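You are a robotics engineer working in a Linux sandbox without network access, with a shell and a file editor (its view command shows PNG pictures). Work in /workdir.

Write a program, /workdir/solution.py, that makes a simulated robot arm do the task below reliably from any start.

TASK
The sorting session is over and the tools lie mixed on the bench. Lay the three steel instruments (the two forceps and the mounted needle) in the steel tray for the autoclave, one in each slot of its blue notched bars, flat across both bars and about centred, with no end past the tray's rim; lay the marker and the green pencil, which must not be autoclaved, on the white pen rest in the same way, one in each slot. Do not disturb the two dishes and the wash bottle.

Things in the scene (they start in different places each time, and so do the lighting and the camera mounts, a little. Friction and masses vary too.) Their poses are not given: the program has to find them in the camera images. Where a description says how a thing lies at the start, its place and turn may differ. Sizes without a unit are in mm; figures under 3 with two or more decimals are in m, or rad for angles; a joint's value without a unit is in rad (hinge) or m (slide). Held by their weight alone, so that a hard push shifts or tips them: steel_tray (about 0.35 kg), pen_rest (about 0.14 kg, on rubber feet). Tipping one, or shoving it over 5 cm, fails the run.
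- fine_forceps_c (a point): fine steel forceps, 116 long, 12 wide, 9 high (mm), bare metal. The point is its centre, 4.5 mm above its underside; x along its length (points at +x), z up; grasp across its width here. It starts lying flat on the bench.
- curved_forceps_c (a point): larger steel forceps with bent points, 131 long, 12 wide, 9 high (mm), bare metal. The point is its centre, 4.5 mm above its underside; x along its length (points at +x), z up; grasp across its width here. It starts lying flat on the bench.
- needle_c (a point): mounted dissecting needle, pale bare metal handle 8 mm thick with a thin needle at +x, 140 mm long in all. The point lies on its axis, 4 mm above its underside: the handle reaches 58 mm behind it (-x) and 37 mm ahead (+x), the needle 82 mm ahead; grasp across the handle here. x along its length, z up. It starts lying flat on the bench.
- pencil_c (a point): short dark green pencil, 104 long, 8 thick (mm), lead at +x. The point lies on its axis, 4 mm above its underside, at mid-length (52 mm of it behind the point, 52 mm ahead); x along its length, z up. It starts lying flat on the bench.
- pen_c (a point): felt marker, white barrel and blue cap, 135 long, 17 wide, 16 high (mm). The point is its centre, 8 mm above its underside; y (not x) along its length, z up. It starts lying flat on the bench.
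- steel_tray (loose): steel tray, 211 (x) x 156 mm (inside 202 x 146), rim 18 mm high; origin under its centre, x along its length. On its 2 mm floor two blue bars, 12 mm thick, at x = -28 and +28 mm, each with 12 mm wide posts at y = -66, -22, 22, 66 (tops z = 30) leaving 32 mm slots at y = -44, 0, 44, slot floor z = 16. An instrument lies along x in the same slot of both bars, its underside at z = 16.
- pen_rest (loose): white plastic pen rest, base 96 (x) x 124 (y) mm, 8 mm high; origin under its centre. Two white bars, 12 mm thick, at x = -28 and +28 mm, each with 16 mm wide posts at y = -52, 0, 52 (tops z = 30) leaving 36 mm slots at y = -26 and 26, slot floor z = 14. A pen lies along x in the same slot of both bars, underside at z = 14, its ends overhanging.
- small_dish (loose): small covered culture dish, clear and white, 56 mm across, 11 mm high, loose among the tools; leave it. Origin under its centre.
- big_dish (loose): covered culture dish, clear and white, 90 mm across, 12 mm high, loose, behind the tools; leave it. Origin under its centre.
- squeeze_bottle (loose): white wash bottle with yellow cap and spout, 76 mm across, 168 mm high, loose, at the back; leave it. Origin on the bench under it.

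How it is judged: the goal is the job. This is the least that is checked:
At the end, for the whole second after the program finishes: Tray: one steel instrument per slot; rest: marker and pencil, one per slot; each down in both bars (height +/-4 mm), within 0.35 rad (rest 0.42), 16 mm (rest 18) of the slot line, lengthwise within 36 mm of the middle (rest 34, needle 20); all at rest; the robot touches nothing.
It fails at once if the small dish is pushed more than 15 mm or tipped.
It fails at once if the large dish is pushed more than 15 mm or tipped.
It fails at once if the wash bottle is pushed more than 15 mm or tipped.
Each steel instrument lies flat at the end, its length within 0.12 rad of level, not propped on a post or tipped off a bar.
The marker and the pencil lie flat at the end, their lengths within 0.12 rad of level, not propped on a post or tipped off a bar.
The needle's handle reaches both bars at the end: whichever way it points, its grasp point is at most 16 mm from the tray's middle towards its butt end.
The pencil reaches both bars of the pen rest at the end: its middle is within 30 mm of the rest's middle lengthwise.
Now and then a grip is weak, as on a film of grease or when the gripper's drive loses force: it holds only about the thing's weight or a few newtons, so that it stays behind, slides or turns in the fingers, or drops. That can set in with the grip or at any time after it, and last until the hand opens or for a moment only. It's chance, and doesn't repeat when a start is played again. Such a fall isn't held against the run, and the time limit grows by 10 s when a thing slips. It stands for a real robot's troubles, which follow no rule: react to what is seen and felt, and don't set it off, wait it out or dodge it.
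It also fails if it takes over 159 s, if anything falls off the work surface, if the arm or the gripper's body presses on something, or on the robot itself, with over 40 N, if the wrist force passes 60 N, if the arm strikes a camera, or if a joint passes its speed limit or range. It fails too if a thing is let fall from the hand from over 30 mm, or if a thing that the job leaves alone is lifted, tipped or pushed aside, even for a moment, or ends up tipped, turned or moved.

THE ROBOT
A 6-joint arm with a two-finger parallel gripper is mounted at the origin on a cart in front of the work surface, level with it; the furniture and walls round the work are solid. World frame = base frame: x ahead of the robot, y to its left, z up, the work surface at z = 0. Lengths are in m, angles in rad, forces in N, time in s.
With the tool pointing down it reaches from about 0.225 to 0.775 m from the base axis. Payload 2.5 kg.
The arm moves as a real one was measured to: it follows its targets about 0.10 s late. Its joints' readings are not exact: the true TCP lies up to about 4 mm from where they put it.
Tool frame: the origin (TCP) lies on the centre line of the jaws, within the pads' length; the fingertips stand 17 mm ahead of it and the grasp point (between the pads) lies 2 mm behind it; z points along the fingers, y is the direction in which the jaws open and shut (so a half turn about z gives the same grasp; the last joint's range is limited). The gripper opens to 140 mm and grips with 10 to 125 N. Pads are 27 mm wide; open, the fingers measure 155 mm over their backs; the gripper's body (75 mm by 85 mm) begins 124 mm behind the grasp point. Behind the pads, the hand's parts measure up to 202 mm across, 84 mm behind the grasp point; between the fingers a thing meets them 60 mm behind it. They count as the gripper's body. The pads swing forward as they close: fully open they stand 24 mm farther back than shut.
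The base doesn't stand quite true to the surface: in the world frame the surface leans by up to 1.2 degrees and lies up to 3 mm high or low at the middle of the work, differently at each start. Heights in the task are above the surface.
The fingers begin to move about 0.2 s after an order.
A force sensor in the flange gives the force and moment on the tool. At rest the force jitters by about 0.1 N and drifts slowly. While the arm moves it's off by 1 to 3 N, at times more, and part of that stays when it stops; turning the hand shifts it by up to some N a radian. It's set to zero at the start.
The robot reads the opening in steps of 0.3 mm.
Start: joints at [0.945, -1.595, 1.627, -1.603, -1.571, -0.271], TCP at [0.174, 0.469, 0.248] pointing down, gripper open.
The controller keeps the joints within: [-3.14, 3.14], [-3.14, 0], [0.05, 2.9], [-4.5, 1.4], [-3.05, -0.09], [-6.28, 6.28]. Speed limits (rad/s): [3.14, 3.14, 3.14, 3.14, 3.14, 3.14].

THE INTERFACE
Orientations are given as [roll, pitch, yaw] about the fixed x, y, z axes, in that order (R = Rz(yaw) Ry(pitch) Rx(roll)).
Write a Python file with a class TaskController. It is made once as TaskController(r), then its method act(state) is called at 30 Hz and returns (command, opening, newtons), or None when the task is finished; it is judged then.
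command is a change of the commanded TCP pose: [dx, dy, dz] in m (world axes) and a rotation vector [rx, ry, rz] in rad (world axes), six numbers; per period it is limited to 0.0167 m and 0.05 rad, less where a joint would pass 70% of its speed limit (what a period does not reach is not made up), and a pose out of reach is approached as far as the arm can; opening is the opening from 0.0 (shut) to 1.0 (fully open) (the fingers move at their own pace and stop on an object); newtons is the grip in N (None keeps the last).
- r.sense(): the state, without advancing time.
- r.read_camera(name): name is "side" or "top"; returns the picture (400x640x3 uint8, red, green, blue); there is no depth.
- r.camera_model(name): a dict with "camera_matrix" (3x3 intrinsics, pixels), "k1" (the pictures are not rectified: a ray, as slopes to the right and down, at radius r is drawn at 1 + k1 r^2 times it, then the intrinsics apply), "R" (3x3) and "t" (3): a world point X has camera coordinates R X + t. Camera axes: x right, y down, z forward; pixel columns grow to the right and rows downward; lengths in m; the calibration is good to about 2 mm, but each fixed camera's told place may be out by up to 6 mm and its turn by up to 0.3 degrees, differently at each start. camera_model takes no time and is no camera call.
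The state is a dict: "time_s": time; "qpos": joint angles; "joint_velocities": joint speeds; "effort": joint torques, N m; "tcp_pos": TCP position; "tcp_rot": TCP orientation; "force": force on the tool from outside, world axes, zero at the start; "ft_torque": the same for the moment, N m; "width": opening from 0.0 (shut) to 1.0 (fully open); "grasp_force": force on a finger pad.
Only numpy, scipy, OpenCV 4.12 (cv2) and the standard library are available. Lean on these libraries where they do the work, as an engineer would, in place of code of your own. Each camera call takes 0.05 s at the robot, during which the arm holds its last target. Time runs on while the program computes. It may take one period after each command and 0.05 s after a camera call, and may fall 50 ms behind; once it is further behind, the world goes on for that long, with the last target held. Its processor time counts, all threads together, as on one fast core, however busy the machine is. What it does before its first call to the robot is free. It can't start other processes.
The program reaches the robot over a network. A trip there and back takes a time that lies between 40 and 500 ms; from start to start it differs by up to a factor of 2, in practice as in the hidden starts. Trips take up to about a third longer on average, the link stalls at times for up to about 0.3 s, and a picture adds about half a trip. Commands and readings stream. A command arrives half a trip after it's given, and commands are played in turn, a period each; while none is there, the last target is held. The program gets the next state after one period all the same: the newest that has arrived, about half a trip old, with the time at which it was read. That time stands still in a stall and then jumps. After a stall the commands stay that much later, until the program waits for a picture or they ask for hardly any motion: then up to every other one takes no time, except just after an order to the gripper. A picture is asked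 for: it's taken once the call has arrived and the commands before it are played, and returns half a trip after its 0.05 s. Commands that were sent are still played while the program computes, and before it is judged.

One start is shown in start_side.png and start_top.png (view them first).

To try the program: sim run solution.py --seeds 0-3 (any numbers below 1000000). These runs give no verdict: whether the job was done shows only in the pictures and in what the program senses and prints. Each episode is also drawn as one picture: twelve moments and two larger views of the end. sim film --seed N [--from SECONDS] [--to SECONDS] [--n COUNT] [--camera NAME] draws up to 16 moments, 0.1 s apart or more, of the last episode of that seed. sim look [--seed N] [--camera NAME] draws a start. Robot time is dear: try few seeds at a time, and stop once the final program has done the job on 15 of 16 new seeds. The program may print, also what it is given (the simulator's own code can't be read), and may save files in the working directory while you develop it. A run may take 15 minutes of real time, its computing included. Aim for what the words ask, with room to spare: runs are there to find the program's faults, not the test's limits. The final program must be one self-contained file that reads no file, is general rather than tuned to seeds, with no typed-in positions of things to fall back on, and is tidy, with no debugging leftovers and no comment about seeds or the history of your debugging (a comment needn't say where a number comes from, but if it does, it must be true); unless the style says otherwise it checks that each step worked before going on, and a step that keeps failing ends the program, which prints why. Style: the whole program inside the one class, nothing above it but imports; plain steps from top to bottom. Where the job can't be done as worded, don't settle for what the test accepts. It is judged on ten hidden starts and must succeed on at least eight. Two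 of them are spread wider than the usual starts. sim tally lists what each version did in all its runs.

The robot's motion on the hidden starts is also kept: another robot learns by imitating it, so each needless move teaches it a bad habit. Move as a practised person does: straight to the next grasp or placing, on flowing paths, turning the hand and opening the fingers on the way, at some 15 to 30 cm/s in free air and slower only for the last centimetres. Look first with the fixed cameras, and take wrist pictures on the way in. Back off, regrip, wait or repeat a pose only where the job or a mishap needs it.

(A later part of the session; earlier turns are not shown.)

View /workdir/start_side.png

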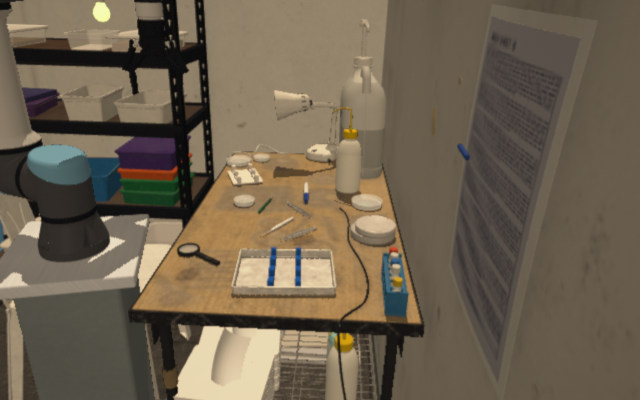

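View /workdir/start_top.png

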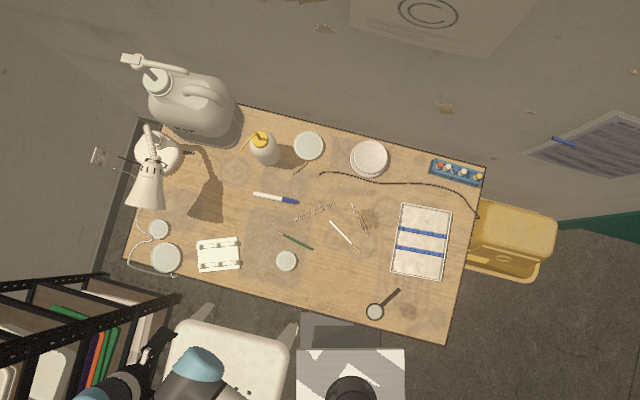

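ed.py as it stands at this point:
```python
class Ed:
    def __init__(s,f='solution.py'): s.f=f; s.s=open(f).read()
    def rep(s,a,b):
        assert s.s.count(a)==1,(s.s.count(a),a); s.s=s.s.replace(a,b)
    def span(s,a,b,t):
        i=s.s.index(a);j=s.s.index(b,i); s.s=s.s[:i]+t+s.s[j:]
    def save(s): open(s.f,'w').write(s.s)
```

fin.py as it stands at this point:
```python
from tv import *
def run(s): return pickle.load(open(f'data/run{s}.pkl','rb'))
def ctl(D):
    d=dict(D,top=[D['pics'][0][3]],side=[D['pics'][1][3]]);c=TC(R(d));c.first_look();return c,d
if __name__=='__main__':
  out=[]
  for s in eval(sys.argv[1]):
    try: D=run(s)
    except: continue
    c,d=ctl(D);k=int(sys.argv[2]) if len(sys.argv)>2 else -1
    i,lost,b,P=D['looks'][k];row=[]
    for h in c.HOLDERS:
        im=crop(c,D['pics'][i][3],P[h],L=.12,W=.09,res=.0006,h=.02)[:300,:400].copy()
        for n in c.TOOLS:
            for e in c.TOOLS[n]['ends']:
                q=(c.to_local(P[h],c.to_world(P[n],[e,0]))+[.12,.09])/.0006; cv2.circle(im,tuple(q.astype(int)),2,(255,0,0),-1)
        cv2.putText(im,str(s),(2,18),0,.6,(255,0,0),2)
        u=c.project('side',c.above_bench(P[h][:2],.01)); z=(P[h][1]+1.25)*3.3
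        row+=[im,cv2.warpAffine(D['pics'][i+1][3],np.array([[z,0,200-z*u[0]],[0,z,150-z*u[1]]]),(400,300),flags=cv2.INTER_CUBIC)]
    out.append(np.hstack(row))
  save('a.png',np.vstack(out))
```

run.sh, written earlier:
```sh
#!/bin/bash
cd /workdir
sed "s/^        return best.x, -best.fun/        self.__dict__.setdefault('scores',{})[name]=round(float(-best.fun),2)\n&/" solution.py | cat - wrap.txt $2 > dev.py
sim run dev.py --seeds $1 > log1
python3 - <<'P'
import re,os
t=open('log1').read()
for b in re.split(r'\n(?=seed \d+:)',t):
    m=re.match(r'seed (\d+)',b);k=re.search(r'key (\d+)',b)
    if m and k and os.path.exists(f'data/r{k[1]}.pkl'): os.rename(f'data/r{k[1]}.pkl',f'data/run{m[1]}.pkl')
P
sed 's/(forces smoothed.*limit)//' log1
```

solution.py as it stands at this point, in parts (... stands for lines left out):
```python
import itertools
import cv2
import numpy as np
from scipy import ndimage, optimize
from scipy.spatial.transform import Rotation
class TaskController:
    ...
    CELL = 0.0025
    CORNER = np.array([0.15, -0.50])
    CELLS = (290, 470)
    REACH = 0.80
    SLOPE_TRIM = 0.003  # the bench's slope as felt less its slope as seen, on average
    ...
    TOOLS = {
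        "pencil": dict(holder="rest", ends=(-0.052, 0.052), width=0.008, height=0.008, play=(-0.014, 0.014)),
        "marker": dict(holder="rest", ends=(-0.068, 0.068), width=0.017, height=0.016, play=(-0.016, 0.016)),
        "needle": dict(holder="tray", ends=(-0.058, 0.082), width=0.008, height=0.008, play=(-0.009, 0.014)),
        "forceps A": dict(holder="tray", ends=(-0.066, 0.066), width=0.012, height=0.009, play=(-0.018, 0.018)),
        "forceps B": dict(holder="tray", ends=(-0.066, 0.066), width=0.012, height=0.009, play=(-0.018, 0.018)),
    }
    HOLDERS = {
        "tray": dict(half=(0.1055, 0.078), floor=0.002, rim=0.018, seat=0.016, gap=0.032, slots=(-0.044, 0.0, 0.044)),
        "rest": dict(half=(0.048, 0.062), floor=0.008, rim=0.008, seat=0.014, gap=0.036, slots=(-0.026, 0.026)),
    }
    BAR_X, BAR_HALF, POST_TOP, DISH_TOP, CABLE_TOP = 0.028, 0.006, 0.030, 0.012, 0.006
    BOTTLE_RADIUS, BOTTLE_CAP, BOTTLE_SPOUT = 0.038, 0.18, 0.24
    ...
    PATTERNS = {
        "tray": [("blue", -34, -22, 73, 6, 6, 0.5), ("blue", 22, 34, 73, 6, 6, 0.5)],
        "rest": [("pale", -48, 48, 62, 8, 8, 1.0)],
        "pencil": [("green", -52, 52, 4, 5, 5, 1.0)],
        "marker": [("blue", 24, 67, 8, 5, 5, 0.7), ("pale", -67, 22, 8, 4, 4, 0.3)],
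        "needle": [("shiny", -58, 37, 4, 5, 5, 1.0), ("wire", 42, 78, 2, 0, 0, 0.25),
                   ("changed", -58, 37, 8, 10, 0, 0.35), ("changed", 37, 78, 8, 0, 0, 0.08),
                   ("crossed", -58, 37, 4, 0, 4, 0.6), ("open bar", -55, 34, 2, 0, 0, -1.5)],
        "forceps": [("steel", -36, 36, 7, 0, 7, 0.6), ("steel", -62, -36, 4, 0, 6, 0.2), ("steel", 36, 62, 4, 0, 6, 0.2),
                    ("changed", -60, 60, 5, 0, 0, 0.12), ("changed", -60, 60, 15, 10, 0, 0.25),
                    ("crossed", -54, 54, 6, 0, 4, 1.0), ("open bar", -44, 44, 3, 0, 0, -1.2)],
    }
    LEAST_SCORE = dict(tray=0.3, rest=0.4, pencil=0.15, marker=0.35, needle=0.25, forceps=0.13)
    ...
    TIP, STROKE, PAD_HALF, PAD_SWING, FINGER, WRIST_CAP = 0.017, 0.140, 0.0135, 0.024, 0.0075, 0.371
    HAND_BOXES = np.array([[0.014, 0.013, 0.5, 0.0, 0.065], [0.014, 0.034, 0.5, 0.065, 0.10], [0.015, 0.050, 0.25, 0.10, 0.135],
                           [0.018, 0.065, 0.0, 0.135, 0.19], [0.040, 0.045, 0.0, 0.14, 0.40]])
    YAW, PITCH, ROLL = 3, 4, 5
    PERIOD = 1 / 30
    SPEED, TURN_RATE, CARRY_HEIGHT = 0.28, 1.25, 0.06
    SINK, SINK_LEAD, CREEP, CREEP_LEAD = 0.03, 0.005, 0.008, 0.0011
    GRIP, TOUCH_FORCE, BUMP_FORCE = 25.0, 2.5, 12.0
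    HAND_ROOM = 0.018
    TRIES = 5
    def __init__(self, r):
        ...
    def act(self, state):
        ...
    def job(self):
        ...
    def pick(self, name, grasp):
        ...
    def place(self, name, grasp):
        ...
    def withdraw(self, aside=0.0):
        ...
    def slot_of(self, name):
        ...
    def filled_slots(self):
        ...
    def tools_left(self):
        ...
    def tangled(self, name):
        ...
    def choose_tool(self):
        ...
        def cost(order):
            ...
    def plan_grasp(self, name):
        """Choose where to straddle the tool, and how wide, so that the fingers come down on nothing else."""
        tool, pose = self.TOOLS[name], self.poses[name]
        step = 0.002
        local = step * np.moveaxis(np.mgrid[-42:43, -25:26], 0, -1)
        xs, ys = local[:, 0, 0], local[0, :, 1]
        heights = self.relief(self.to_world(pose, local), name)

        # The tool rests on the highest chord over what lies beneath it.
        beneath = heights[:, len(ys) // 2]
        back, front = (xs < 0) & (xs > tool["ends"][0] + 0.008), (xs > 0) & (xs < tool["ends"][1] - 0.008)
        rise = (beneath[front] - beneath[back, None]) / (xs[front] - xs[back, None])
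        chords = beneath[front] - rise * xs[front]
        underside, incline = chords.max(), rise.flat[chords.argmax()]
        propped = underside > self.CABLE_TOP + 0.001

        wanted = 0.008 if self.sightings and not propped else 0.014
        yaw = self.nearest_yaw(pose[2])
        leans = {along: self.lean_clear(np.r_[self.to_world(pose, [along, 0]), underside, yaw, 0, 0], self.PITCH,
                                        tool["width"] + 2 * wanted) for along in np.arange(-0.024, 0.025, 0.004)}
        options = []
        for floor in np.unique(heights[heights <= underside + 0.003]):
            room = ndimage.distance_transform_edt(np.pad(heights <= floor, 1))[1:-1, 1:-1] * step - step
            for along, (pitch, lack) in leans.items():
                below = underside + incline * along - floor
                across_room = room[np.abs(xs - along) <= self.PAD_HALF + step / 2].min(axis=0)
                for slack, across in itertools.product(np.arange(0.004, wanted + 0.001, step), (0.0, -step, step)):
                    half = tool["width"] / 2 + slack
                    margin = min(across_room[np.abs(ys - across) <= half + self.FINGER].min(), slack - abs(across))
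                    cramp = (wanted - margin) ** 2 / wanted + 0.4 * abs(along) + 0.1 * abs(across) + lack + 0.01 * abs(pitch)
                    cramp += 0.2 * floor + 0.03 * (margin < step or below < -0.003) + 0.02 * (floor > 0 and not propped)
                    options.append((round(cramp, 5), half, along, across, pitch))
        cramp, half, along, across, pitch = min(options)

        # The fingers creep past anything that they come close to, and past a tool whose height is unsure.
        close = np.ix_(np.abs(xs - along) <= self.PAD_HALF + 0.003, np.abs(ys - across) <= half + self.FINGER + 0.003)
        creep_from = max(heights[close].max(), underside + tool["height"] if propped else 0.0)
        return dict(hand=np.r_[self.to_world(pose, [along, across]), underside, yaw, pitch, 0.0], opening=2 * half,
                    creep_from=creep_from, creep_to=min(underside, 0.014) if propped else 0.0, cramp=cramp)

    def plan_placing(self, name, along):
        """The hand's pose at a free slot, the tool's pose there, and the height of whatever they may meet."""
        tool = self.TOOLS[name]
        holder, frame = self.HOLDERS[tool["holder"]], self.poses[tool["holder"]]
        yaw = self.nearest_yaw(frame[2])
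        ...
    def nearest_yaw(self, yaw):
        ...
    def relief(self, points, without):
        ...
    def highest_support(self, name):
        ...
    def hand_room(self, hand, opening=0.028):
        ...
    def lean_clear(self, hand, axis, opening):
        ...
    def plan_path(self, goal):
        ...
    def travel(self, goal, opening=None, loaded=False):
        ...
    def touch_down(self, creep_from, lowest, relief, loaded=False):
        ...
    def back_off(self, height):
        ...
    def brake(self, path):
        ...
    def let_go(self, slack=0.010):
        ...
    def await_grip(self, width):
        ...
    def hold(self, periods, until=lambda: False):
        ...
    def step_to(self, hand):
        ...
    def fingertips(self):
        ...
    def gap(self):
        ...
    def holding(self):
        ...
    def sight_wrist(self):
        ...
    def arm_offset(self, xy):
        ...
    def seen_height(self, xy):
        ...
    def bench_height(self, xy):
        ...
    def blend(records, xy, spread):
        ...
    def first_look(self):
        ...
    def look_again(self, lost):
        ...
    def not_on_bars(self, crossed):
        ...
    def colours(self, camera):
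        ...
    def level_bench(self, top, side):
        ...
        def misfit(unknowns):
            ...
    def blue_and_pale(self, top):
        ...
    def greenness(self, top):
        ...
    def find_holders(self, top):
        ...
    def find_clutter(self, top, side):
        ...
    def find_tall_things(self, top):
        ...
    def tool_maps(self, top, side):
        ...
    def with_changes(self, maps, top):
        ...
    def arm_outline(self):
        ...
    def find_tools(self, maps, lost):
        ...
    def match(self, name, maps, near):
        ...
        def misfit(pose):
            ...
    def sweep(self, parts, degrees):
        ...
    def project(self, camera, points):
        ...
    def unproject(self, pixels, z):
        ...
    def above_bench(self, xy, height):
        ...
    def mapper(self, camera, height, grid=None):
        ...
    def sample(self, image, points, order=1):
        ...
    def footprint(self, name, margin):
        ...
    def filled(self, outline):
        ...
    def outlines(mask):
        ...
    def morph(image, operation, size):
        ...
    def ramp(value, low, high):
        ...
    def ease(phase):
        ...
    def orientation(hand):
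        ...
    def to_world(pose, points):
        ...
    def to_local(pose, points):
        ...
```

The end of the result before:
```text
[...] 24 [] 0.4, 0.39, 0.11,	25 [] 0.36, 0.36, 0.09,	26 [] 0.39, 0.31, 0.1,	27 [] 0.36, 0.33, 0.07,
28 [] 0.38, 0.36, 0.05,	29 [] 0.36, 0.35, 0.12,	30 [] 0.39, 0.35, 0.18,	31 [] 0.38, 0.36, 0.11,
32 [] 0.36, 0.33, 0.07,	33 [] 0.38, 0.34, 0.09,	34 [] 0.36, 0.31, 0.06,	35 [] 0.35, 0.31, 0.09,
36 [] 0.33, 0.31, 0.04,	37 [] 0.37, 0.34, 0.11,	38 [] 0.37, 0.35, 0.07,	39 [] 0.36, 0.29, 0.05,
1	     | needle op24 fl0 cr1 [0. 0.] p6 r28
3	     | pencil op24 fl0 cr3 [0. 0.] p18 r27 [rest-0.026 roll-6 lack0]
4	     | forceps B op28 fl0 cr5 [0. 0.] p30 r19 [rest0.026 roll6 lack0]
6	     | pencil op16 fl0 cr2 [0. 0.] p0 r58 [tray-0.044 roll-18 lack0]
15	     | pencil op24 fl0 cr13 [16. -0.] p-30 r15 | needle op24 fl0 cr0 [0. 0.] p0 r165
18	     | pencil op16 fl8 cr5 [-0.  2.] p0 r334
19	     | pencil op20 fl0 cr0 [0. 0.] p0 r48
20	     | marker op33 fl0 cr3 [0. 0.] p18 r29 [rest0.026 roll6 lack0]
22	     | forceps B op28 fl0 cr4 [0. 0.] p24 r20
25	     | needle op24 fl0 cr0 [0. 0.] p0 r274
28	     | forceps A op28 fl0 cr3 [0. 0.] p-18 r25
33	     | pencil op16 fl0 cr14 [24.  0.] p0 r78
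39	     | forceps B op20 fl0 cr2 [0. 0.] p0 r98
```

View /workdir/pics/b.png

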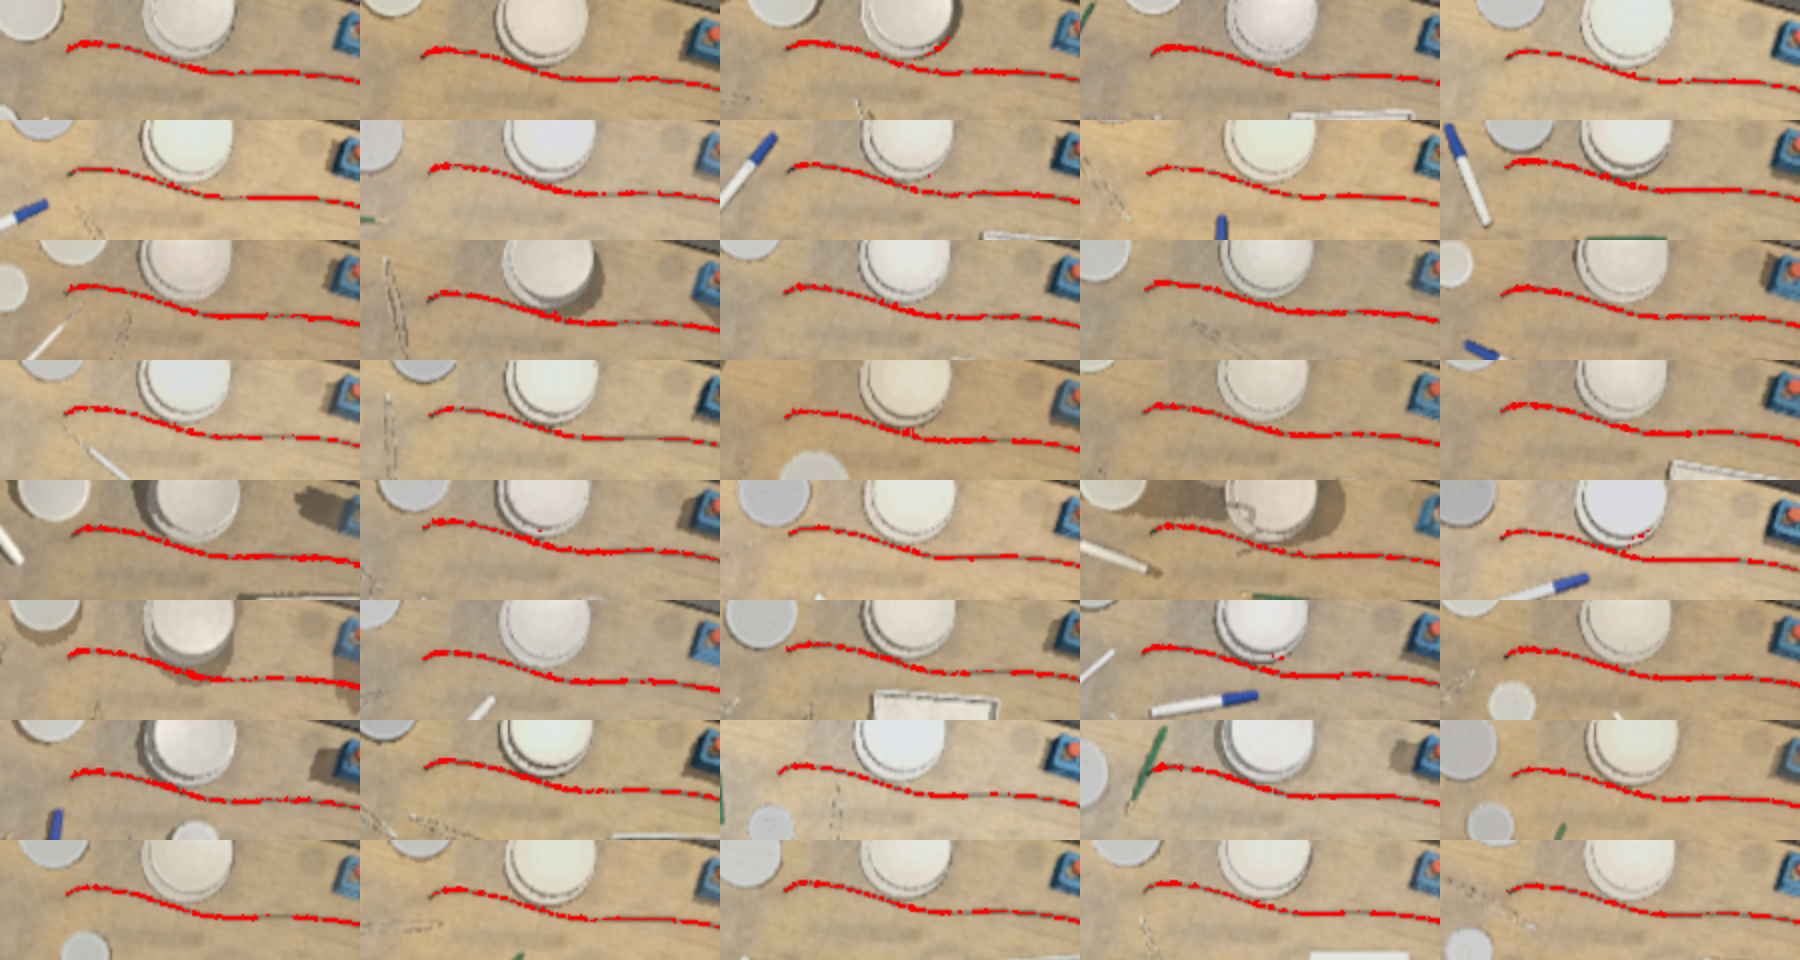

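```bash
cd /workdir; export OMP_NUM_THREADS=1; python3 - <<'E'
from ed import *
e=Ed()
e.span('        # The fingers creep past','        return dict(hand','''        # The fingers creep past anything that they come close to, and past a tool whose height is unsure.
        near = wanted - 0.0025
        close = np.ix_(np.abs(xs - along) <= self.PAD_HALF + near, np.abs(ys - across) <= half + self.FINGER + near)
        narrow = half - abs(across) - tool["width"] / 2 < near
        creep_from = max(heights[close].max(), underside + tool["height"] if propped or narrow else 0.0)
''')
e.save()
E
./run.sh 33-33; ./run.sh 15-15; python3 fin.py '[33,15]'; sed -n 1,420p solution.py
```

View /workdir/pics/a.png

```text
seed 33: ran (62.24 s, 2.54 s of it while the program computed)
  peaks : {'wrist_N': 21.54, 'joint_speed': 0.49}
  printed:
    key 985440
    6.1 pick needle [413.  124.3] p0 op36 fl0 creep 7.4/21.0 1.7s gap 5.7 F27 al-0 sight [array([ 0.1, -0.2])]
    9.8   place creep 3.0/9.0 1.2s roll0 err [-0. -0.  0.]
         needle 0.57 at [ 0.5 46.9] meant [ 0.2 43.9] -0.3 0.044
         forceps A 0.38 at [ -39.5 -193. ] meant [ -36.7 -193.3] -8.5 None
         forceps B 0.39 at [  -4.5 -272.4] meant [ -11.1 -277.8] 40.0 None
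         set() holders moved [array([ 0.1, -0.1,  0.1]), array([-0., -0., -0.])]
    15.5 pick forceps B [490.4  92.4] p0 op28 fl0 creep 1.8/6.7 0.9s gap 10.1 F27 al-0 sight [array([0.7, 0.1])]
    18.9   place creep 2.8/7.8 1.1s roll0 err [0. 0. 0.]
    21.6 pick forceps A [517.7  10.1] p0 op28 fl0 creep 1.7/6.8 0.6s gap 10.1 F27 al0 sight [array([1. , 0.2])]
    24.4   place creep 2.0/5.9 1.0s roll0 err [-0.  0.  0.]
    28.0 pick marker [548.4 233. ] p0 op33 fl0 creep 2.6/7.8 0.8s gap 13.9 F25 al0 sight [array([-0.3, -0.1])]
    31.9   place creep 2.8/6.5 2.0s roll0 err [-0.  0.  0.]
    34.8 pick pencil [659.8  97. ] p0 op16 fl8 creep -1.0/16.1 0.3s gap 0.0 F0 al0 sight [array([-1.2,  0.6])]
    The pencil was not gripped; looking again.
         marker 0.66 at [ 3.8 28.5] meant [ 0.4 26. ] -2.9 0.026
         forceps A 0.34 at [  3.4 -43. ] meant [  0. -44.] -2.4 -0.044
         forceps B 0.3 at [ 0.5 -2.6] meant [-0.  0.] 0.9 0.0
         set() holders moved [array([ 0.1, -0.1,  0.1]), array([-0.3, -0.1,  0.2])]
    40.5 pick pencil [659.8  97. ] p0 op16 fl8 creep -1.5/16.1 0.1s gap 0.0 F0 al0 sight [array([-1.1,  0.7])]
    The pencil was not gripped; looking again.
         set() holders moved [array([ 0. , -0.1,  0.2]), array([-0.3, -0. ,  0.2])]
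    46.4 pick pencil [659.8  97. ] p0 op16 fl8 creep -1.0/16.1 0.3s gap 0.0 F0 al0 sight [array([-1. ,  0.6])]
    The pencil was not gripped; looking again.
         set() holders moved [array([ 0. , -0.1,  0.2]), array([-0.3, -0.1,  0.2])]
    52.1 pick pencil [659.9  96.9] p0 op16 fl8 creep -1.2/16.1 0.1s gap 0.0 F0 al0 sight [array([-1. ,  0.6])]
    The pencil was not gripped; looking again.
         set() holders moved [array([ 0. , -0.1,  0.1]), array([-0.3, -0. ,  0.1])]
    58.1 pick pencil [659.9  97. ] p0 op16 fl8 creep -1.2/16.1 0.1s gap 0.0 F0 al0 sight [array([-1.1,  0.6])]
    The pencil was not gripped; looking again.
         set() holders moved [array([ 0. , -0.1,  0.1]), array([-0.3, -0. ,  0.2])]
    Stopping: the pencil is not in its slot after 5 tries.
seed 33 drawn, picture: /workdir/pics/film_60_33.png
1 run
seed 15: ran (42.61 s, 1.35 s of it while the program computed)
  peaks : {'wrist_N': 18.52, 'joint_speed': 0.66}
  printed:
    key 179287
    7.0 pick forceps B [522.2  80.8] p0 op40 fl0 creep 10.4/21.0 2.2s gap 10.1 F28 al1 sight [array([-0.4, -1.4])]
    11.1   place creep 3.6/8.4 1.6s roll0 err [-0.  0.  0.]
    13.9 pick marker [518. 211.] p0 op33 fl0 creep 2.2/7.5 0.7s gap 13.6 F25 al-0 sight [array([-0.5, -2.2])]
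    18.1   place creep 3.3/8.1 1.4s roll0 err [-0. -0.  0.]
    21.1 pick needle [600.9  32.4] p0 op24 fl0 creep 1.6/6.9 0.6s gap 5.7 F26 al-0 sight [array([-1.2, -0.9])]
    24.7   place creep 2.0/5.7 1.1s roll0 err [0. 0. 0.]
    28.3 pick forceps A [422.2 -22.2] p0 op28 fl0 creep 2.8/7.7 0.8s gap 10.1 F27 al-0 sight [array([ 0.5, -1.8])]
    31.7   place creep 2.3/5.1 1.0s roll0 err [-0.  0.  0.]
    35.0 pick pencil [617.2 267.8] p-30 op24 fl0 creep 2.4/7.2 0.9s gap 5.7 F25 al16 sight []
    39.4   place creep 3.6/5.3 1.6s roll0 err [-0. -0.  0.]
         marker 0.61 at [ 1.9 28.6] meant [ 0.3 25.9] 0.1 0.026
         needle 0.52 at [-2.  -0.5] meant [-0.1  0. ] -0.2 0.0
         set() holders moved [array([-0.1,  0. , -0. ]), array([ 0.3, -0.1,  0. ])]
    All five tools are seen in their slots.
seed 15 drawn, picture: /workdir/pics/film_61_15.png
1 run
import itertools

import cv2
import numpy as np
from scipy import ndimage, optimize
from scipy.spatial.transform import Rotation


class TaskController:
    """Lays the steel instruments in the tray, and the marker and the pencil on the pen rest.

    A thing's pose is (x, y, yaw) as the top camera sees it, with yaw along its length.
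    The hand's pose is (x, y, z, yaw, pitch, roll) of the point between the fingertips.
    """

    # The pictures are resampled onto a map of the area in front of the robot.
    CELL = 0.0025
    CORNER = np.array([0.15, -0.50])
    CELLS = (290, 470)
    REACH = 0.80
    SLOPE_TRIM = 0.003  # the bench's slope as felt less its slope as seen, on average

    # "ends" are measured from the grasp point; "play" is how far behind and ahead of the holder's middle that may lie.
    TOOLS = {
        "pencil": dict(holder="rest", ends=(-0.052, 0.052), width=0.008, height=0.008, play=(-0.014, 0.014)),
        "marker": dict(holder="rest", ends=(-0.068, 0.068), width=0.017, height=0.016, play=(-0.016, 0.016)),
        "needle": dict(holder="tray", ends=(-0.058, 0.082), width=0.008, height=0.008, play=(-0.009, 0.014)),
        "forceps A": dict(holder="tray", ends=(-0.066, 0.066), width=0.012, height=0.009, play=(-0.018, 0.018)),
        "forceps B": dict(holder="tray", ends=(-0.066, 0.066), width=0.012, height=0.009, play=(-0.018, 0.018)),
    }
    HOLDERS = {
        "tray": dict(half=(0.1055, 0.078), floor=0.002, rim=0.018, seat=0.016, gap=0.032, slots=(-0.044, 0.0, 0.044)),
        "rest": dict(half=(0.048, 0.062), floor=0.008, rim=0.008, seat=0.014, gap=0.036, slots=(-0.026, 0.026)),
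    }
    BAR_X, BAR_HALF, POST_TOP, DISH_TOP, CABLE_TOP = 0.028, 0.006, 0.030, 0.012, 0.006
    BOTTLE_RADIUS, BOTTLE_CAP, BOTTLE_SPOUT = 0.038, 0.18, 0.24

    # How things look, as rectangles in mm: (map, x from, x to, half width, empty border in x and in y, weight).
    PATTERNS = {
        "tray": [("blue", -34, -22, 73, 6, 6, 0.5), ("blue", 22, 34, 73, 6, 6, 0.5)],
        "rest": [("pale", -48, 48, 62, 8, 8, 1.0)],
        "pencil": [("green", -52, 52, 4, 5, 5, 1.0)],
        "marker": [("blue", 24, 67, 8, 5, 5, 0.7), ("pale", -67, 22, 8, 4, 4, 0.3)],
        "needle": [("shiny", -58, 37, 4, 5, 5, 1.0), ("wire", 42, 78, 2, 0, 0, 0.25),
                   ("changed", -58, 37, 8, 10, 0, 0.35), ("changed", 37, 78, 8, 0, 0, 0.08),
                   ("crossed", -58, 37, 4, 0, 4, 0.6), ("open bar", -55, 34, 2, 0, 0, -1.5)],
        "forceps": [("steel", -36, 36, 7, 0, 7, 0.6), ("steel", -62, -36, 4, 0, 6, 0.2), ("steel", 36, 62, 4, 0, 6, 0.2),
                    ("changed", -60, 60, 5, 0, 0, 0.12), ("changed", -60, 60, 15, 10, 0, 0.25),
                    ("crossed", -54, 54, 6, 0, 4, 1.0), ("open bar", -44, 44, 3, 0, 0, -1.2)],
    }
    LEAST_SCORE = dict(tray=0.3, rest=0.4, pencil=0.15, marker=0.35, needle=0.25, forceps=0.13)

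    # The hand, measured back from the fingertips; boxes are (half x, half y when shut, share of the opening, from, to).
    TIP, STROKE, PAD_HALF, PAD_SWING, FINGER, WRIST_CAP = 0.017, 0.140, 0.0135, 0.024, 0.0075, 0.371
    HAND_BOXES = np.array([[0.014, 0.013, 0.5, 0.0, 0.065], [0.014, 0.034, 0.5, 0.065, 0.10], [0.015, 0.050, 0.25, 0.10, 0.135],
                           [0.018, 0.065, 0.0, 0.135, 0.19], [0.040, 0.045, 0.0, 0.14, 0.40]])

    YAW, PITCH, ROLL = 3, 4, 5
    PERIOD = 1 / 30
    SPEED, TURN_RATE, CARRY_HEIGHT = 0.28, 1.25, 0.06
    SINK, SINK_LEAD, CREEP, CREEP_LEAD = 0.03, 0.005, 0.008, 0.0011
    GRIP, TOUCH_FORCE, BUMP_FORCE = 25.0, 2.5, 12.0
    HAND_ROOM = 0.018
    TRIES = 5

    def __init__(self, r):
        cv2.setNumThreads(1)
        self.r = r
        self.cameras = {name: dict(r.camera_model(name)) for name in ("top", "side")}
        self.grid = self.CORNER + self.CELL * np.moveaxis(np.indices(self.CELLS), 0, -1)
        self.middle = self.grid.mean(axis=(0, 1))
        self.slope = np.zeros(2)
        self.contrast = {}
        self.poses = {}
        self.off_bars = set()
        self.touches = []    # (x, y, felt height of the bench less its seen height)
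        self.sightings = []  # (x, y, the arm's own reading less where the top camera saw it)
        self.state = r.sense()
        self.hand = np.r_[self.fingertips(), self.state["tcp_rot"][2], 0.0, 0.0]
        self.opening = self.STROKE
        self.steps = self.job()

    def act(self, state):
        self.state = state
        command = next(self.steps, None)
        return None if command is None else (command, self.opening / self.STROKE, self.GRIP)

    # ------------------------------------------------------------------ the job

    def job(self):
        """Look, move the tools one by one, and look again after a mishap and at the end."""
        tries = dict.fromkeys(self.TOOLS, 0)
        unseen = self.first_look()
        while not unseen and self.tools_left():
            name, grasp = self.choose_tool()
            if tries[name] == self.TRIES:
                print(f"Stopping: the {name} is not in its slot after {self.TRIES} tries.")
                return
            tries[name] += 1
            untidy = self.tangled(name) or grasp["creep_to"] > 0
            mishap = yield from self.pick(name, grasp)
            if not mishap:
                mishap = yield from self.place(name, grasp)
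            if mishap:
                print(f"The {name} {mishap}; looking again.")
            if mishap or untidy or not self.tools_left():
                yield from self.withdraw()
                unseen = self.look_again([name] if mishap else [])
            if unseen:
                yield from self.withdraw(aside=-0.25 * np.sign(self.hand[1] - self.middle[1]))
                unseen = self.look_again([thing for thing in unseen if thing in self.TOOLS])
        if unseen:
            print(f"Stopping: cannot find the {' and the '.join(unseen)}.")
        else:
            print("All five tools are seen in their slots.")

    def pick(self, name, grasp):
        """Straddle the tool, feel for what it lies on and grip it. Returns the mishap, if any."""
        width, goal, opening = self.TOOLS[name]["width"], grasp["hand"].copy(), grasp["opening"]
        goal[:2] += self.arm_offset(goal[:2])
        bench, doubt = self.bench_height(goal[:2])
        swing = self.PAD_SWING * (opening / self.STROKE) ** 2.5
        contact = bench + self.PAD_HALF * abs(np.sin(goal[self.PITCH])) - swing
        goal[2] = contact + grasp["creep_from"] + doubt
        mishap = yield from self.travel(goal, opening=opening)
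        if mishap:
            return mishap
        lowest = contact + (grasp["creep_to"] or -0.003) - doubt
        felt = yield from self.touch_down(goal[2], lowest, relief=0.0006 + swing)
        if felt is not None and grasp["creep_from"] == 0 and felt < contact + doubt + 0.002:
            self.touches.append((*goal[:2], bench + felt - contact - self.seen_height(goal[:2])))

        self.opening = 0.0
        yield from self.hold(2)
        if goal[self.PITCH] == 0:
            self.sight_wrist()
        yield from self.await_grip(width)
        if self.holding() and self.state["grasp_force"] < 0.6 * self.GRIP:
            print(f"The grip on the {name} is weak; gripping again.")
            yield from self.let_go()
            self.opening = 0.0
            yield from self.await_grip(width)
        if not self.holding() or self.gap() > width + 0.004:
            yield from self.let_go()
            return "was not gripped"
        grasp["along"] = self.to_local(self.poses[name], self.hand[:2] - self.arm_offset(self.hand[:2]))[0]
        return None

    def place(self, name, grasp):
        """Carry the tool to a free slot, set it down on the bars and let go. Returns the mishap, if any."""
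        tool = self.TOOLS[name]
        seat = self.HOLDERS[tool["holder"]]["seat"]
        goal, laid, highest = self.plan_placing(name, grasp["along"])
        goal[:2] += self.arm_offset(goal[:2])
        bench, doubt = self.bench_height(goal[:2])
        pitch, roll = np.abs(np.sin(goal[[self.PITCH, self.ROLL]]))
        contact = bench + seat + 0.001 + self.PAD_HALF * pitch + tool["width"] / 2 * roll
        creep_from = contact + doubt + max(highest - seat, 0.0)

        # The arc ends high enough that fingers which have just lost the tool do not come down on it.
        goal[2] = max(creep_from, contact + tool["height"] - 0.001)
        mishap = yield from self.travel(goal, loaded=True)
        if not mishap:
            lowest = contact - doubt - 0.001 - grasp["creep_to"]
            yield from self.touch_down(creep_from, lowest, relief=0.0005 + 0.005 * roll, loaded=True)
            mishap = None if self.holding() else "slipped from the fingers"
        yield from self.let_go(0.005 if highest > seat else 0.010)
        self.poses[name] = laid
        self.off_bars.discard(name)
        return mishap

    def withdraw(self, aside=0.0):
        """Draw the hand back to the bench's near edge, out of both cameras' way."""
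        y = min(self.hand[1] + aside, 0.35)
        x = np.sqrt(max(0.28 ** 2 - y ** 2, 0.25 ** 2))
        yield from self.travel(np.array([x, y, 0.13, self.hand[self.YAW], 0.0, 0.0]))
        yield from self.hold(30, until=lambda: np.linalg.norm(self.fingertips() - self.hand[:3]) < 0.01)

    # ------------------------------------------------------------------ planning

    def slot_of(self, name):
        """The slot in which the tool lies, about centred and between the posts of both bars, or None."""
        tool = self.TOOLS[name]
        holder, frame = self.HOLDERS[tool["holder"]], self.poses[tool["holder"]]
        x, y = self.to_local(frame, self.poses[name][:2])
        turn = self.poses[name][2] - frame[2]
        centred = tool["play"][0] < x * np.sign(np.cos(turn)) < tool["play"][1] and abs(np.tan(turn)) < 0.25
        crossings = y + (np.array([-self.BAR_X, self.BAR_X]) - x) * np.tan(turn)
        for slot in holder["slots"]:
            if centred and np.abs(crossings - slot).max() < (holder["gap"] - tool["width"]) / 2 + 0.0025:
                return slot
        return None

    def filled_slots(self):
        slots = {name: self.slot_of(name) for name in self.TOOLS if name not in self.off_bars}
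        return {(self.TOOLS[name]["holder"], slot): name for name, slot in slots.items() if slot is not None}

    def tools_left(self):
        return [name for name in self.TOOLS if name not in self.filled_slots().values()]

    def tangled(self, name):
        """Whether the tool crosses another, which may then shift as it is lifted."""
        own = self.footprint(name, -0.003)
        return any((own * self.footprint(other, -0.003)).any() for other in self.TOOLS if other != name)

    def choose_tool(self):
        """The tool that begins the shortest round; cramped grasps are put off, strays on the holders go first."""
        grasps = {name: self.plan_grasp(name) for name in self.tools_left()}
        grasps = {name: grasp for name, grasp in grasps.items() if grasp["creep_to"] > 0} or grasps

        def cost(order):
            starts = [self.hand] + [self.poses[self.TOOLS[name]["holder"]] for name in order]
            empty_way = sum(np.hypot(*(self.poses[name][:2] - start[:2])) for name, start in zip(order, starts))
            return empty_way + (20 if self.sightings else 200) * grasps[order[0]]["cramp"]

        name = min(itertools.permutations(grasps), key=cost)[0]
        return name, grasps[name]

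    def plan_grasp(self, name):
        """Choose where to straddle the tool, and how wide, so that the fingers come down on nothing else."""
        tool, pose = self.TOOLS[name], self.poses[name]
        step = 0.002
        local = step * np.moveaxis(np.mgrid[-42:43, -25:26], 0, -1)
        xs, ys = local[:, 0, 0], local[0, :, 1]
        heights = self.relief(self.to_world(pose, local), name)

        # The tool rests on the highest chord over what lies beneath it.
        beneath = heights[:, len(ys) // 2]
        back, front = (xs < 0) & (xs > tool["ends"][0] + 0.008), (xs > 0) & (xs < tool["ends"][1] - 0.008)
        rise = (beneath[front] - beneath[back, None]) / (xs[front] - xs[back, None])
        chords = beneath[front] - rise * xs[front]
        underside, incline = chords.max(), rise.flat[chords.argmax()]
        propped = underside > self.CABLE_TOP + 0.001

        wanted = 0.008 if self.sightings and not propped else 0.014
        yaw = self.nearest_yaw(pose[2])
        leans = {along: self.lean_clear(np.r_[self.to_world(pose, [along, 0]), underside, yaw, 0, 0], self.PITCH,
                                        tool["width"] + 2 * wanted) for along in np.arange(-0.024, 0.025, 0.004)}
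        options = []
        for floor in np.unique(heights[heights <= underside + 0.003]):
            room = ndimage.distance_transform_edt(np.pad(heights <= floor, 1))[1:-1, 1:-1] * step - step
            for along, (pitch, lack) in leans.items():
                below = underside + incline * along - floor
                across_room = room[np.abs(xs - along) <= self.PAD_HALF + step / 2].min(axis=0)
                for slack, across in itertools.product(np.arange(0.004, wanted + 0.001, step), (0.0, -step, step)):
                    half = tool["width"] / 2 + slack
                    margin = min(across_room[np.abs(ys - across) <= half + self.FINGER].min(), slack - abs(across))
                    cramp = (wanted - margin) ** 2 / wanted + 0.4 * abs(along) + 0.1 * abs(across) + lack + 0.01 * abs(pitch)
                    cramp += 0.2 * floor + 0.03 * (margin < step or below < -0.003) + 0.02 * (floor > 0 and not propped)
                    options.append((round(cramp, 5), half, along, across, pitch))
        cramp, half, along, across, pitch = min(options)

        # The fingers creep past anything that they come close to, and past a tool whose height is unsure.
        near = wanted - 0.0025
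        close = np.ix_(np.abs(xs - along) <= self.PAD_HALF + near, np.abs(ys - across) <= half + self.FINGER + near)
        narrow = half - abs(across) - tool["width"] / 2 < near
        creep_from = max(heights[close].max(), underside + tool["height"] if propped or narrow else 0.0)
        return dict(hand=np.r_[self.to_world(pose, [along, across]), underside, yaw, pitch, 0.0], opening=2 * half,
                    creep_from=creep_from, creep_to=min(underside, 0.014) if propped else 0.0, cramp=cramp)

    def plan_placing(self, name, along):
        """The hand's pose at a free slot, the tool's pose there, and the height of whatever they may meet."""
        tool = self.TOOLS[name]
        holder, frame = self.HOLDERS[tool["holder"]], self.poses[tool["holder"]]
        yaw = self.nearest_yaw(frame[2])
        tool_yaw = self.poses[name][2] + yaw - self.hand[self.YAW]
        along *= np.sign(np.cos(tool_yaw - frame[2]))
        between_bars = 0.008 * np.sin(self.hand[self.PITCH]) * np.cos(yaw - frame[2])
        excess = along - np.clip(along, between_bars - 0.003, between_bars + 0.003)
        pads = along - np.clip(excess, -0.004, 0.004)
        fingers = np.mgrid[-1:1:15j, -1:1:15j].reshape(2, -1).T * [self.PAD_HALF + 0.003, tool["width"] / 2 + self.FINGER + 0.005]
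        taken_up = np.vstack([fingers + [pads - between_bars, 0], np.linspace([-0.06, 0], [0.06, 0], 60)])

        # A slot where the hand must lean is for the thin round tools, which do not topple when let go.
        # Otherwise the far slots come first, so that nothing is carried over a laid tool; a stray goes in the nearest.
        x, y = self.to_local(frame, self.hand[:2])
        stray = abs(x) < holder["half"][0] and abs(y) < holder["half"][1]
        options = []
        for slot in holder["slots"]:
            if (tool["holder"], slot) not in self.filled_slots():
                hand = np.r_[self.to_world(frame, [pads, slot]), holder["seat"], yaw, self.hand[self.PITCH], 0.0]
                hand[self.ROLL], _ = self.lean_clear(hand, self.ROLL, 0.028)
                highest = self.relief(self.to_world(frame, taken_up + [0, slot]), name).max()
                lean = abs(hand[self.ROLL]) * (-1 if name in ("needle", "pencil") else 1)
                options.append((highest, lean, abs(slot - y) * (1 if stray else -1), slot, hand))
        highest, _, _, slot, hand = min(options)
        return hand, np.r_[self.to_world(frame, [pads - along, slot]), tool_yaw], highest

    def nearest_yaw(self, yaw):
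        """Of the hand's turns that give the same grasp, the nearest one within the last joint's range."""
        choices = yaw % np.pi + np.pi * np.arange(-2, 2)
        return min(choices[np.abs(choices) < 4.5], key=lambda choice: abs(choice - self.hand[self.YAW]))

    def relief(self, points, without):
        """Height above the bench of the clutter, the holders and the other tools at the given points."""
        heights = np.round(self.sample(self.heights, points, order=0).astype(float), 4)
        for name, holder in self.HOLDERS.items():
            x, y = np.moveaxis(np.abs(self.to_local(self.poses[name], points)), -1, 0)
            inset = np.minimum(holder["half"][0] - x, holder["half"][1] - y)
            bar = np.abs(x - self.BAR_X) < self.BAR_HALF
            notch = np.abs(y[..., None] - holder["slots"]).min(axis=-1) < holder["gap"] / 2
            heights = np.select([inset < 0, bar & notch, bar, inset < 0.005],
                                [heights, holder["seat"], self.POST_TOP, holder["rim"]], holder["floor"])
        for name, tool in self.TOOLS.items():
            if name != without:
                x, y = np.moveaxis(self.to_local(self.poses[name], points), -1, 0)
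                on = (x > tool["ends"][0]) & (x < tool["ends"][1]) & (np.abs(y) < tool["width"] / 2)
                heights = np.maximum(heights, on * (self.highest_support(name) + tool["height"]))
        return heights

    def highest_support(self, name):
        """How high a tool's underside may be: on the seat in a slot, on the posts elsewhere on a holder."""
        if self.slot_of(name) is not None:
            return self.HOLDERS[self.TOOLS[name]["holder"]]["seat"]
        return self.POST_TOP * any((np.abs(self.to_local(self.poses[kind], self.poses[name][:2])) < holder["half"]).all()
                                   for kind, holder in self.HOLDERS.items())

    def hand_room(self, hand, opening=0.028):
        """Distance from the hand to the bottle and the other tall things."""
        local = self.orientation(hand).apply(self.tall - hand[:3], inverse=True)[:, None]
        half_x, half_y, share, low, high = self.HAND_BOXES.T
        outside = [np.abs(local[..., 0]) - half_x, np.abs(local[..., 1]) - half_y - share * opening,
                   np.maximum(low + local[..., 2], -local[..., 2] - high)]
        return np.linalg.norm(np.maximum(outside, 0), axis=0).min(initial=1.0)

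    def lean_clear(self, hand, axis, opening):
        """The least lean about one axis that keeps the descending hand clear of the tall things, and the room it still lacks."""
        options = []
        most = 30 if axis == self.PITCH else 24
        for angle in np.radians(sorted(range(-most, most + 1, 6), key=abs)):
            leaning = hand.copy()
            leaning[axis] = angle
            room = min(self.hand_room(leaning + [0, 0, up, 0, 0, 0], opening) for up in (0.0, 0.05))
            if room >= self.HAND_ROOM:
                return angle, 0.0
            options.append((angle, self.HAND_ROOM - room))
        return min(options, key=lambda option: option[1])

    def plan_path(self, goal):
        """Hand poses, one a period: the rise, the crossing and the descent overlap in one arc."""
        start = self.hand
        change = goal - start
        top = max(start[2], goal[2], *(self.bench_height(end[:2])[0] + self.CARRY_HEIGHT for end in (start, goal)))
        base_turn = np.arctan2(goal[1], goal[0]) - np.arctan2(start[1], start[0])
        inward = -(start + goal)[:2] / np.linalg.norm((start + goal)[:2])
        rise_time = 2.3 * np.sqrt(top - start[2]) + 1e-6
        fall_time = 3.5 * np.sqrt(top - goal[2]) + 1e-6
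        wanted = min(0.03, self.hand_room(start), self.hand_room(goal)) - 0.004
        options = []
        for bow in (0.0, 0.03, 0.06, 0.10, 0.14):
            way = np.hypot(np.linalg.norm(change[:2]), 3 * bow)
            steady = max(way / self.SPEED, np.linalg.norm(change[3:]) / self.TURN_RATE, abs(change[self.YAW] - base_turn) / 1.6, 0.1)
            speed = np.convolve(np.ones(int(np.ceil(steady / self.PERIOD))), np.hanning(15))
            speed = np.pad(speed, (int(0.35 * rise_time / self.PERIOD), int(min(0.45 * fall_time, 0.5) / self.PERIOD)))
            speed = np.pad(speed, max(0, int(((rise_time + fall_time) / self.PERIOD - len(speed)) / 2) + 1))
            progress = np.cumsum(speed) / speed.sum()
            time = self.PERIOD * np.arange(1, len(speed) + 1)
            path = start + np.outer(progress, change)
            path[:, :2] += np.outer(4 * progress * (1 - progress), bow * inward)
            path[:, 2] = (goal[2] + (start[2] - top) * (1 - self.ease(time / rise_time))
                          + (top - goal[2]) * self.ease((time[-1] - time) / fall_time))
            room = min(self.hand_room(hand) for hand in path[::4])
            if room >= wanted:
                return path
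            options.append((room, path))
        return max(options, key=lambda option: option[0])[1]

    # ------------------------------------------------------------------ motion

    def travel(self, goal, opening=None, loaded=False):
        """Follow an arc to the goal, setting the opening on the way. Returns the mishap, if any."""
        path = self.plan_path(goal)
        resting_force = self.state["force"][2]
        for index, hand in enumerate(path):
            if opening is not None and hand[2] > path[:, 2].max() - 0.012:
                self.opening = opening
            if hand[2] < self.hand[2] and self.state["force"][2] - resting_force > self.BUMP_FORCE:
                yield from self.back_off(self.fingertips()[2] + 0.001)
                return "met something on the way down"
            if loaded and not self.holding():
                yield from self.brake(path[index:])
                return "slipped from the fingers"
            yield self.step_to(hand)
        return None

    def touch_down(self, creep_from, lowest, relief, loaded=False):
        """Sink, then creep down to a touch and ease off. Returns the height of the touch, or None if there was none.

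        The arm is stiff and its readings come late, so the target is kept only a little ahead of them.
        """
        resting_force = self.state["force"][2]
        for _ in range(450):
            height = self.fingertips()[2]
            if self.state["force"][2] - resting_force > self.TOUCH_FORCE or (loaded and not self.holding()):
                yield from self.back_off(height + relief)
                return height
            if height < lowest + 0.0002:
                break
            sink = max(self.hand[2] - self.SINK * self.PERIOD, height - self.SINK_LEAD, creep_from)
            creep = max(self.hand[2] - self.CREEP * self.PERIOD, height - self.CREEP_LEAD, lowest)
            yield self.step_to(np.r_[self.hand[:2], min(self.hand[2], sink, creep), self.hand[3:]])
        return None

    def back_off(self, height):
        while self.hand[2] < height - 1e-6:
            yield self.step_to(self.hand + [0, 0, min(height - self.hand[2], 0.008), 0, 0, 0])

    def brake(self, path):
        """Slow to a stop along the path, without going any lower."""
        path[:, 2] = np.maximum(path[:, 2], self.hand[2])
        for index in np.cumsum(np.linspace(1.0, 0.1, 8)) - 1:
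            yield self.step_to(np.array([np.interp(index, np.arange(len(path)), column) for column in path.T]))

    def let_go(self, slack=0.010):
        """Open just enough to free what is held."""
        if self.holding():
            self.opening = self.gap() + slack
            yield from self.hold(60, until=lambda: self.gap() > self.opening - 0.3 * slack)

    def await_grip(self, width):
```

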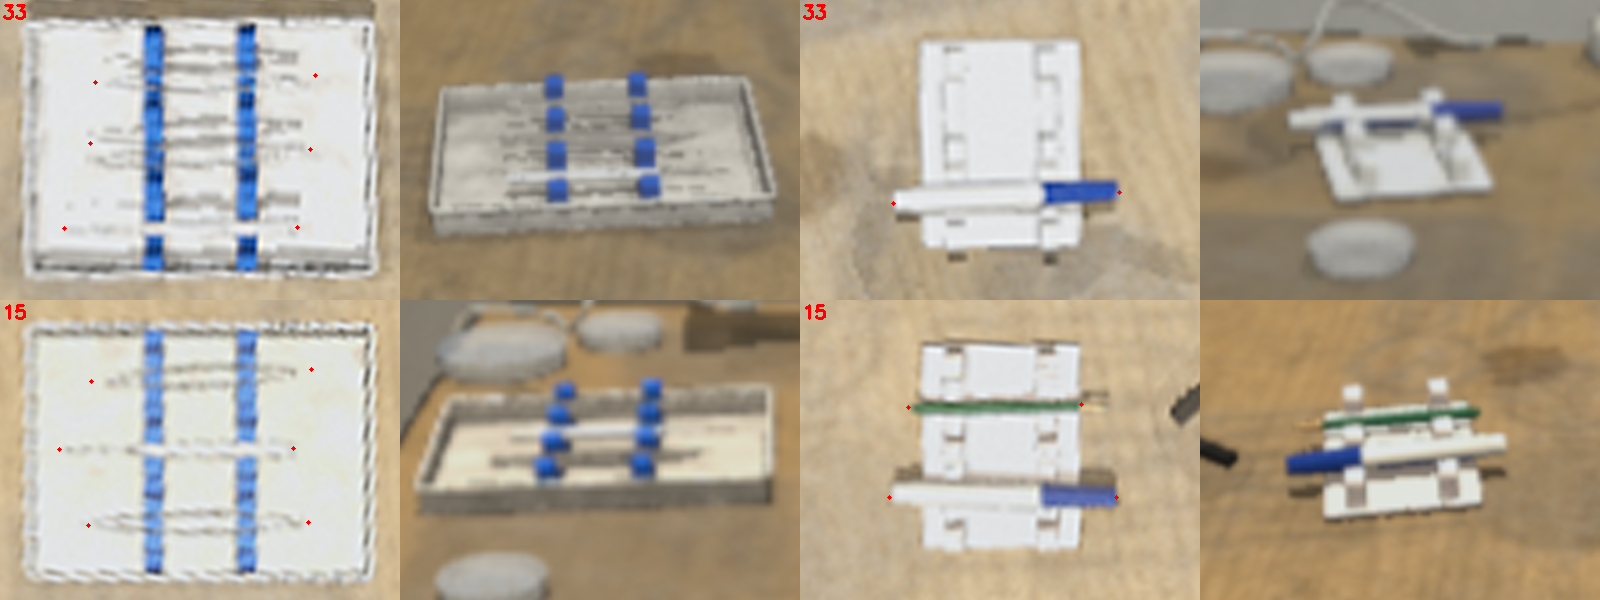

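```bash
cd /workdir; export OMP_NUM_THREADS=1; python3 -c "
from fin import *
D=run(33)
for st,h,o in D['log']:
  if 33.8<st['time_s']<34.9: print(round(st['time_s'],2),round(h[2]*1e3,1),(st['tcp_pos']*1e3-[0,0,17]).round(1),st['force'].round(1),st['ft_torque'].round(2),round(st['width']*140,1),round(st['grasp_force'],1),h[3].round(2))
c,d=ctl(D);c.touches=D['touches'];print(c.poses['pencil'],c.bench_height(np.array([.66,.097])))
for l in D['looks']: print(l[3]['pencil'])
out=[]
for cam in ('top','side'):
  for z in (0.002,.008):
    im=crop(c,d[cam][0],np.array([.68,.07,-np.pi/2]),cam,L=.1,W=.08,res=.0004,h=z)[::-1].copy();cv2.circle(im,(250-int(27/.4),200+50),4,(255,0,0));out.append(im)
save('a.png',tile(out,2))
"; sim film --seed 33 --from 34.2 --to 34.3 --n 1 --camera side
```

View /workdir/pics/a.png

```text
33.82 24.9 [651.8 116.5  57.6] [-0.2 -3.6  0.3] [-0.17 -0.07 -0.01] 15.8 0.0 2.72
33.85 21.5 [654.3 110.8  55.7] [-0.3 -3.5  0.9] [-0.19 -0.09 -0.  ] 15.8 0.0 2.72
33.88 18.4 [656.3 106.1  53.2] [-0.5 -3.8  0.6] [-0.21 -0.08  0.  ] 15.8 0.0 2.72
33.91 15.9 [657.5 103.4  51.1] [-0.3 -4.2  1.1] [-0.2  -0.09 -0.  ] 15.8 0.0 2.72
33.94 13.8 [658.7 100.6  47.9] [-0.8 -3.8  0.1] [-0.18 -0.07 -0.  ] 15.8 0.0 2.72
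33.98 12.3 [659.4  98.9  44.4] [-0.7 -3.7 -0.1] [-0.15 -0.05 -0.01] 15.8 0.0 2.72
34.02 11.3 [660.   97.6  39.8] [-1.  -3.6  0.2] [-0.08 -0.04  0.  ] 15.8 0.0 2.72
34.05 10.7 [660.1  97.2  35.9] [-0.8 -3.2  0.4] [-0.05 -0.02 -0.  ] 15.8 0.0 2.72
34.07 10.5 [660.2  97.1  33.9] [-0.4 -3.2  0.2] [-0.04 -0.02 -0.  ] 15.8 0.0 2.72
34.12 10.4 [660.2  97.   28.1] [-0.1 -3.  -0.3] [-0.01 -0.01 -0.01] 15.8 0.0 2.72
34.15 10.4 [660.1  97.   24.5] [-1.1 -3.  -0.1] [-0.01 -0.   -0.01] 15.8 0.0 2.72
34.17 10.4 [660.1  97.   22. ] [-0.6 -2.7  0.1] [-0.01 -0.   -0.01] 15.8 0.0 2.72
34.21 10.4 [660.1  97.   19. ] [-0.6 -2.9 -0.4] [-0.  0. -0.] 15.8 0.0 2.72
34.25 10.4 [660.   97.   15.9] [-0.4 -2.9 -0.5] [-0.   -0.01 -0.  ] 15.8 0.0 2.72
34.28 10.4 [660.   97.   13.9] [-0.4 -2.9 -0.6] [-0.01  0.   -0.  ] 15.8 0.0 2.72
34.3 10.4 [660.1  97.   13.2] [-0.4 -3.  -0.3] [-0.01 -0.01 -0.  ] 15.8 0.0 2.72
34.33 10.4 [660.   97.   12.2] [-0.8 -2.7  0.4] [-0.01  0.   -0.01] 15.8 0.2 2.72
34.38 12.1 [660.2  97.   11.4] [-6.7 -2.5 15.1] [-0.1   2.13 -0.1 ] 15.8 7.4 2.72
34.41 12.1 [660.3  97.   11.4] [-7.2 -2.7 15.3] [-0.12  2.3  -0.11] 16.2 7.5 2.72
34.44 12.1 [660.3  97.   11.4] [-7.8 -2.9 15.4] [-0.14  2.39 -0.12] 16.2 7.4 2.72
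34.48 12.1 [660.3  97.   11.4] [-7.3 -2.9 15.1] [-0.14  2.38 -0.11] 16.2 7.3 2.72
34.69 12.1 [660.2  97.   12.2] [-0.7 -2.8  0.3] [-0.01 -0.02 -0.  ] 15.8 0.1 2.72
34.73 12.1 [660.2  97.   12.2] [-1.1 -3.6  1.1] [-0.25  0.1  -0.01] 10.1 0.4 2.72
34.76 12.1 [660.2  96.9  12.2] [-0.6 -3.2  0.6] [-0.09  0.03 -0.01] 2.2 0.1 2.72
34.79 12.1 [660.2  97.   12.2] [-0.8 -3.   0.4] [-0.03  0.01 -0.01] 0.3 0.0 2.72
34.83 12.2 [660.2  97.   12.2] [-0.6 -3.   0.3] [-0.05  0.01 -0.  ] 0.0 0.1 2.72
34.85 12.8 [660.2  97.   12.2] [-0.7 -3.   0.3] [-0.05  0.01 -0.01] 0.0 0.1 2.72
34.89 14.1 [660.2  97.   12.2] [-0.6 -3.   0.5] [-0.05  0.01 -0.01] 0.0 0.1 2.72
[0.682 0.087 2.725] (np.float64(7.746273884227245e-06), np.float64(0.002531226685970244))
[0.682 0.087 2.724]
[0.682 0.087 2.724]
[0.682 0.087 2.724]
[0.682 0.087 2.725]
[0.682 0.087 2.725]
[0.682 0.087 2.725]
picture: /workdir/pics/part_2_33.png
```

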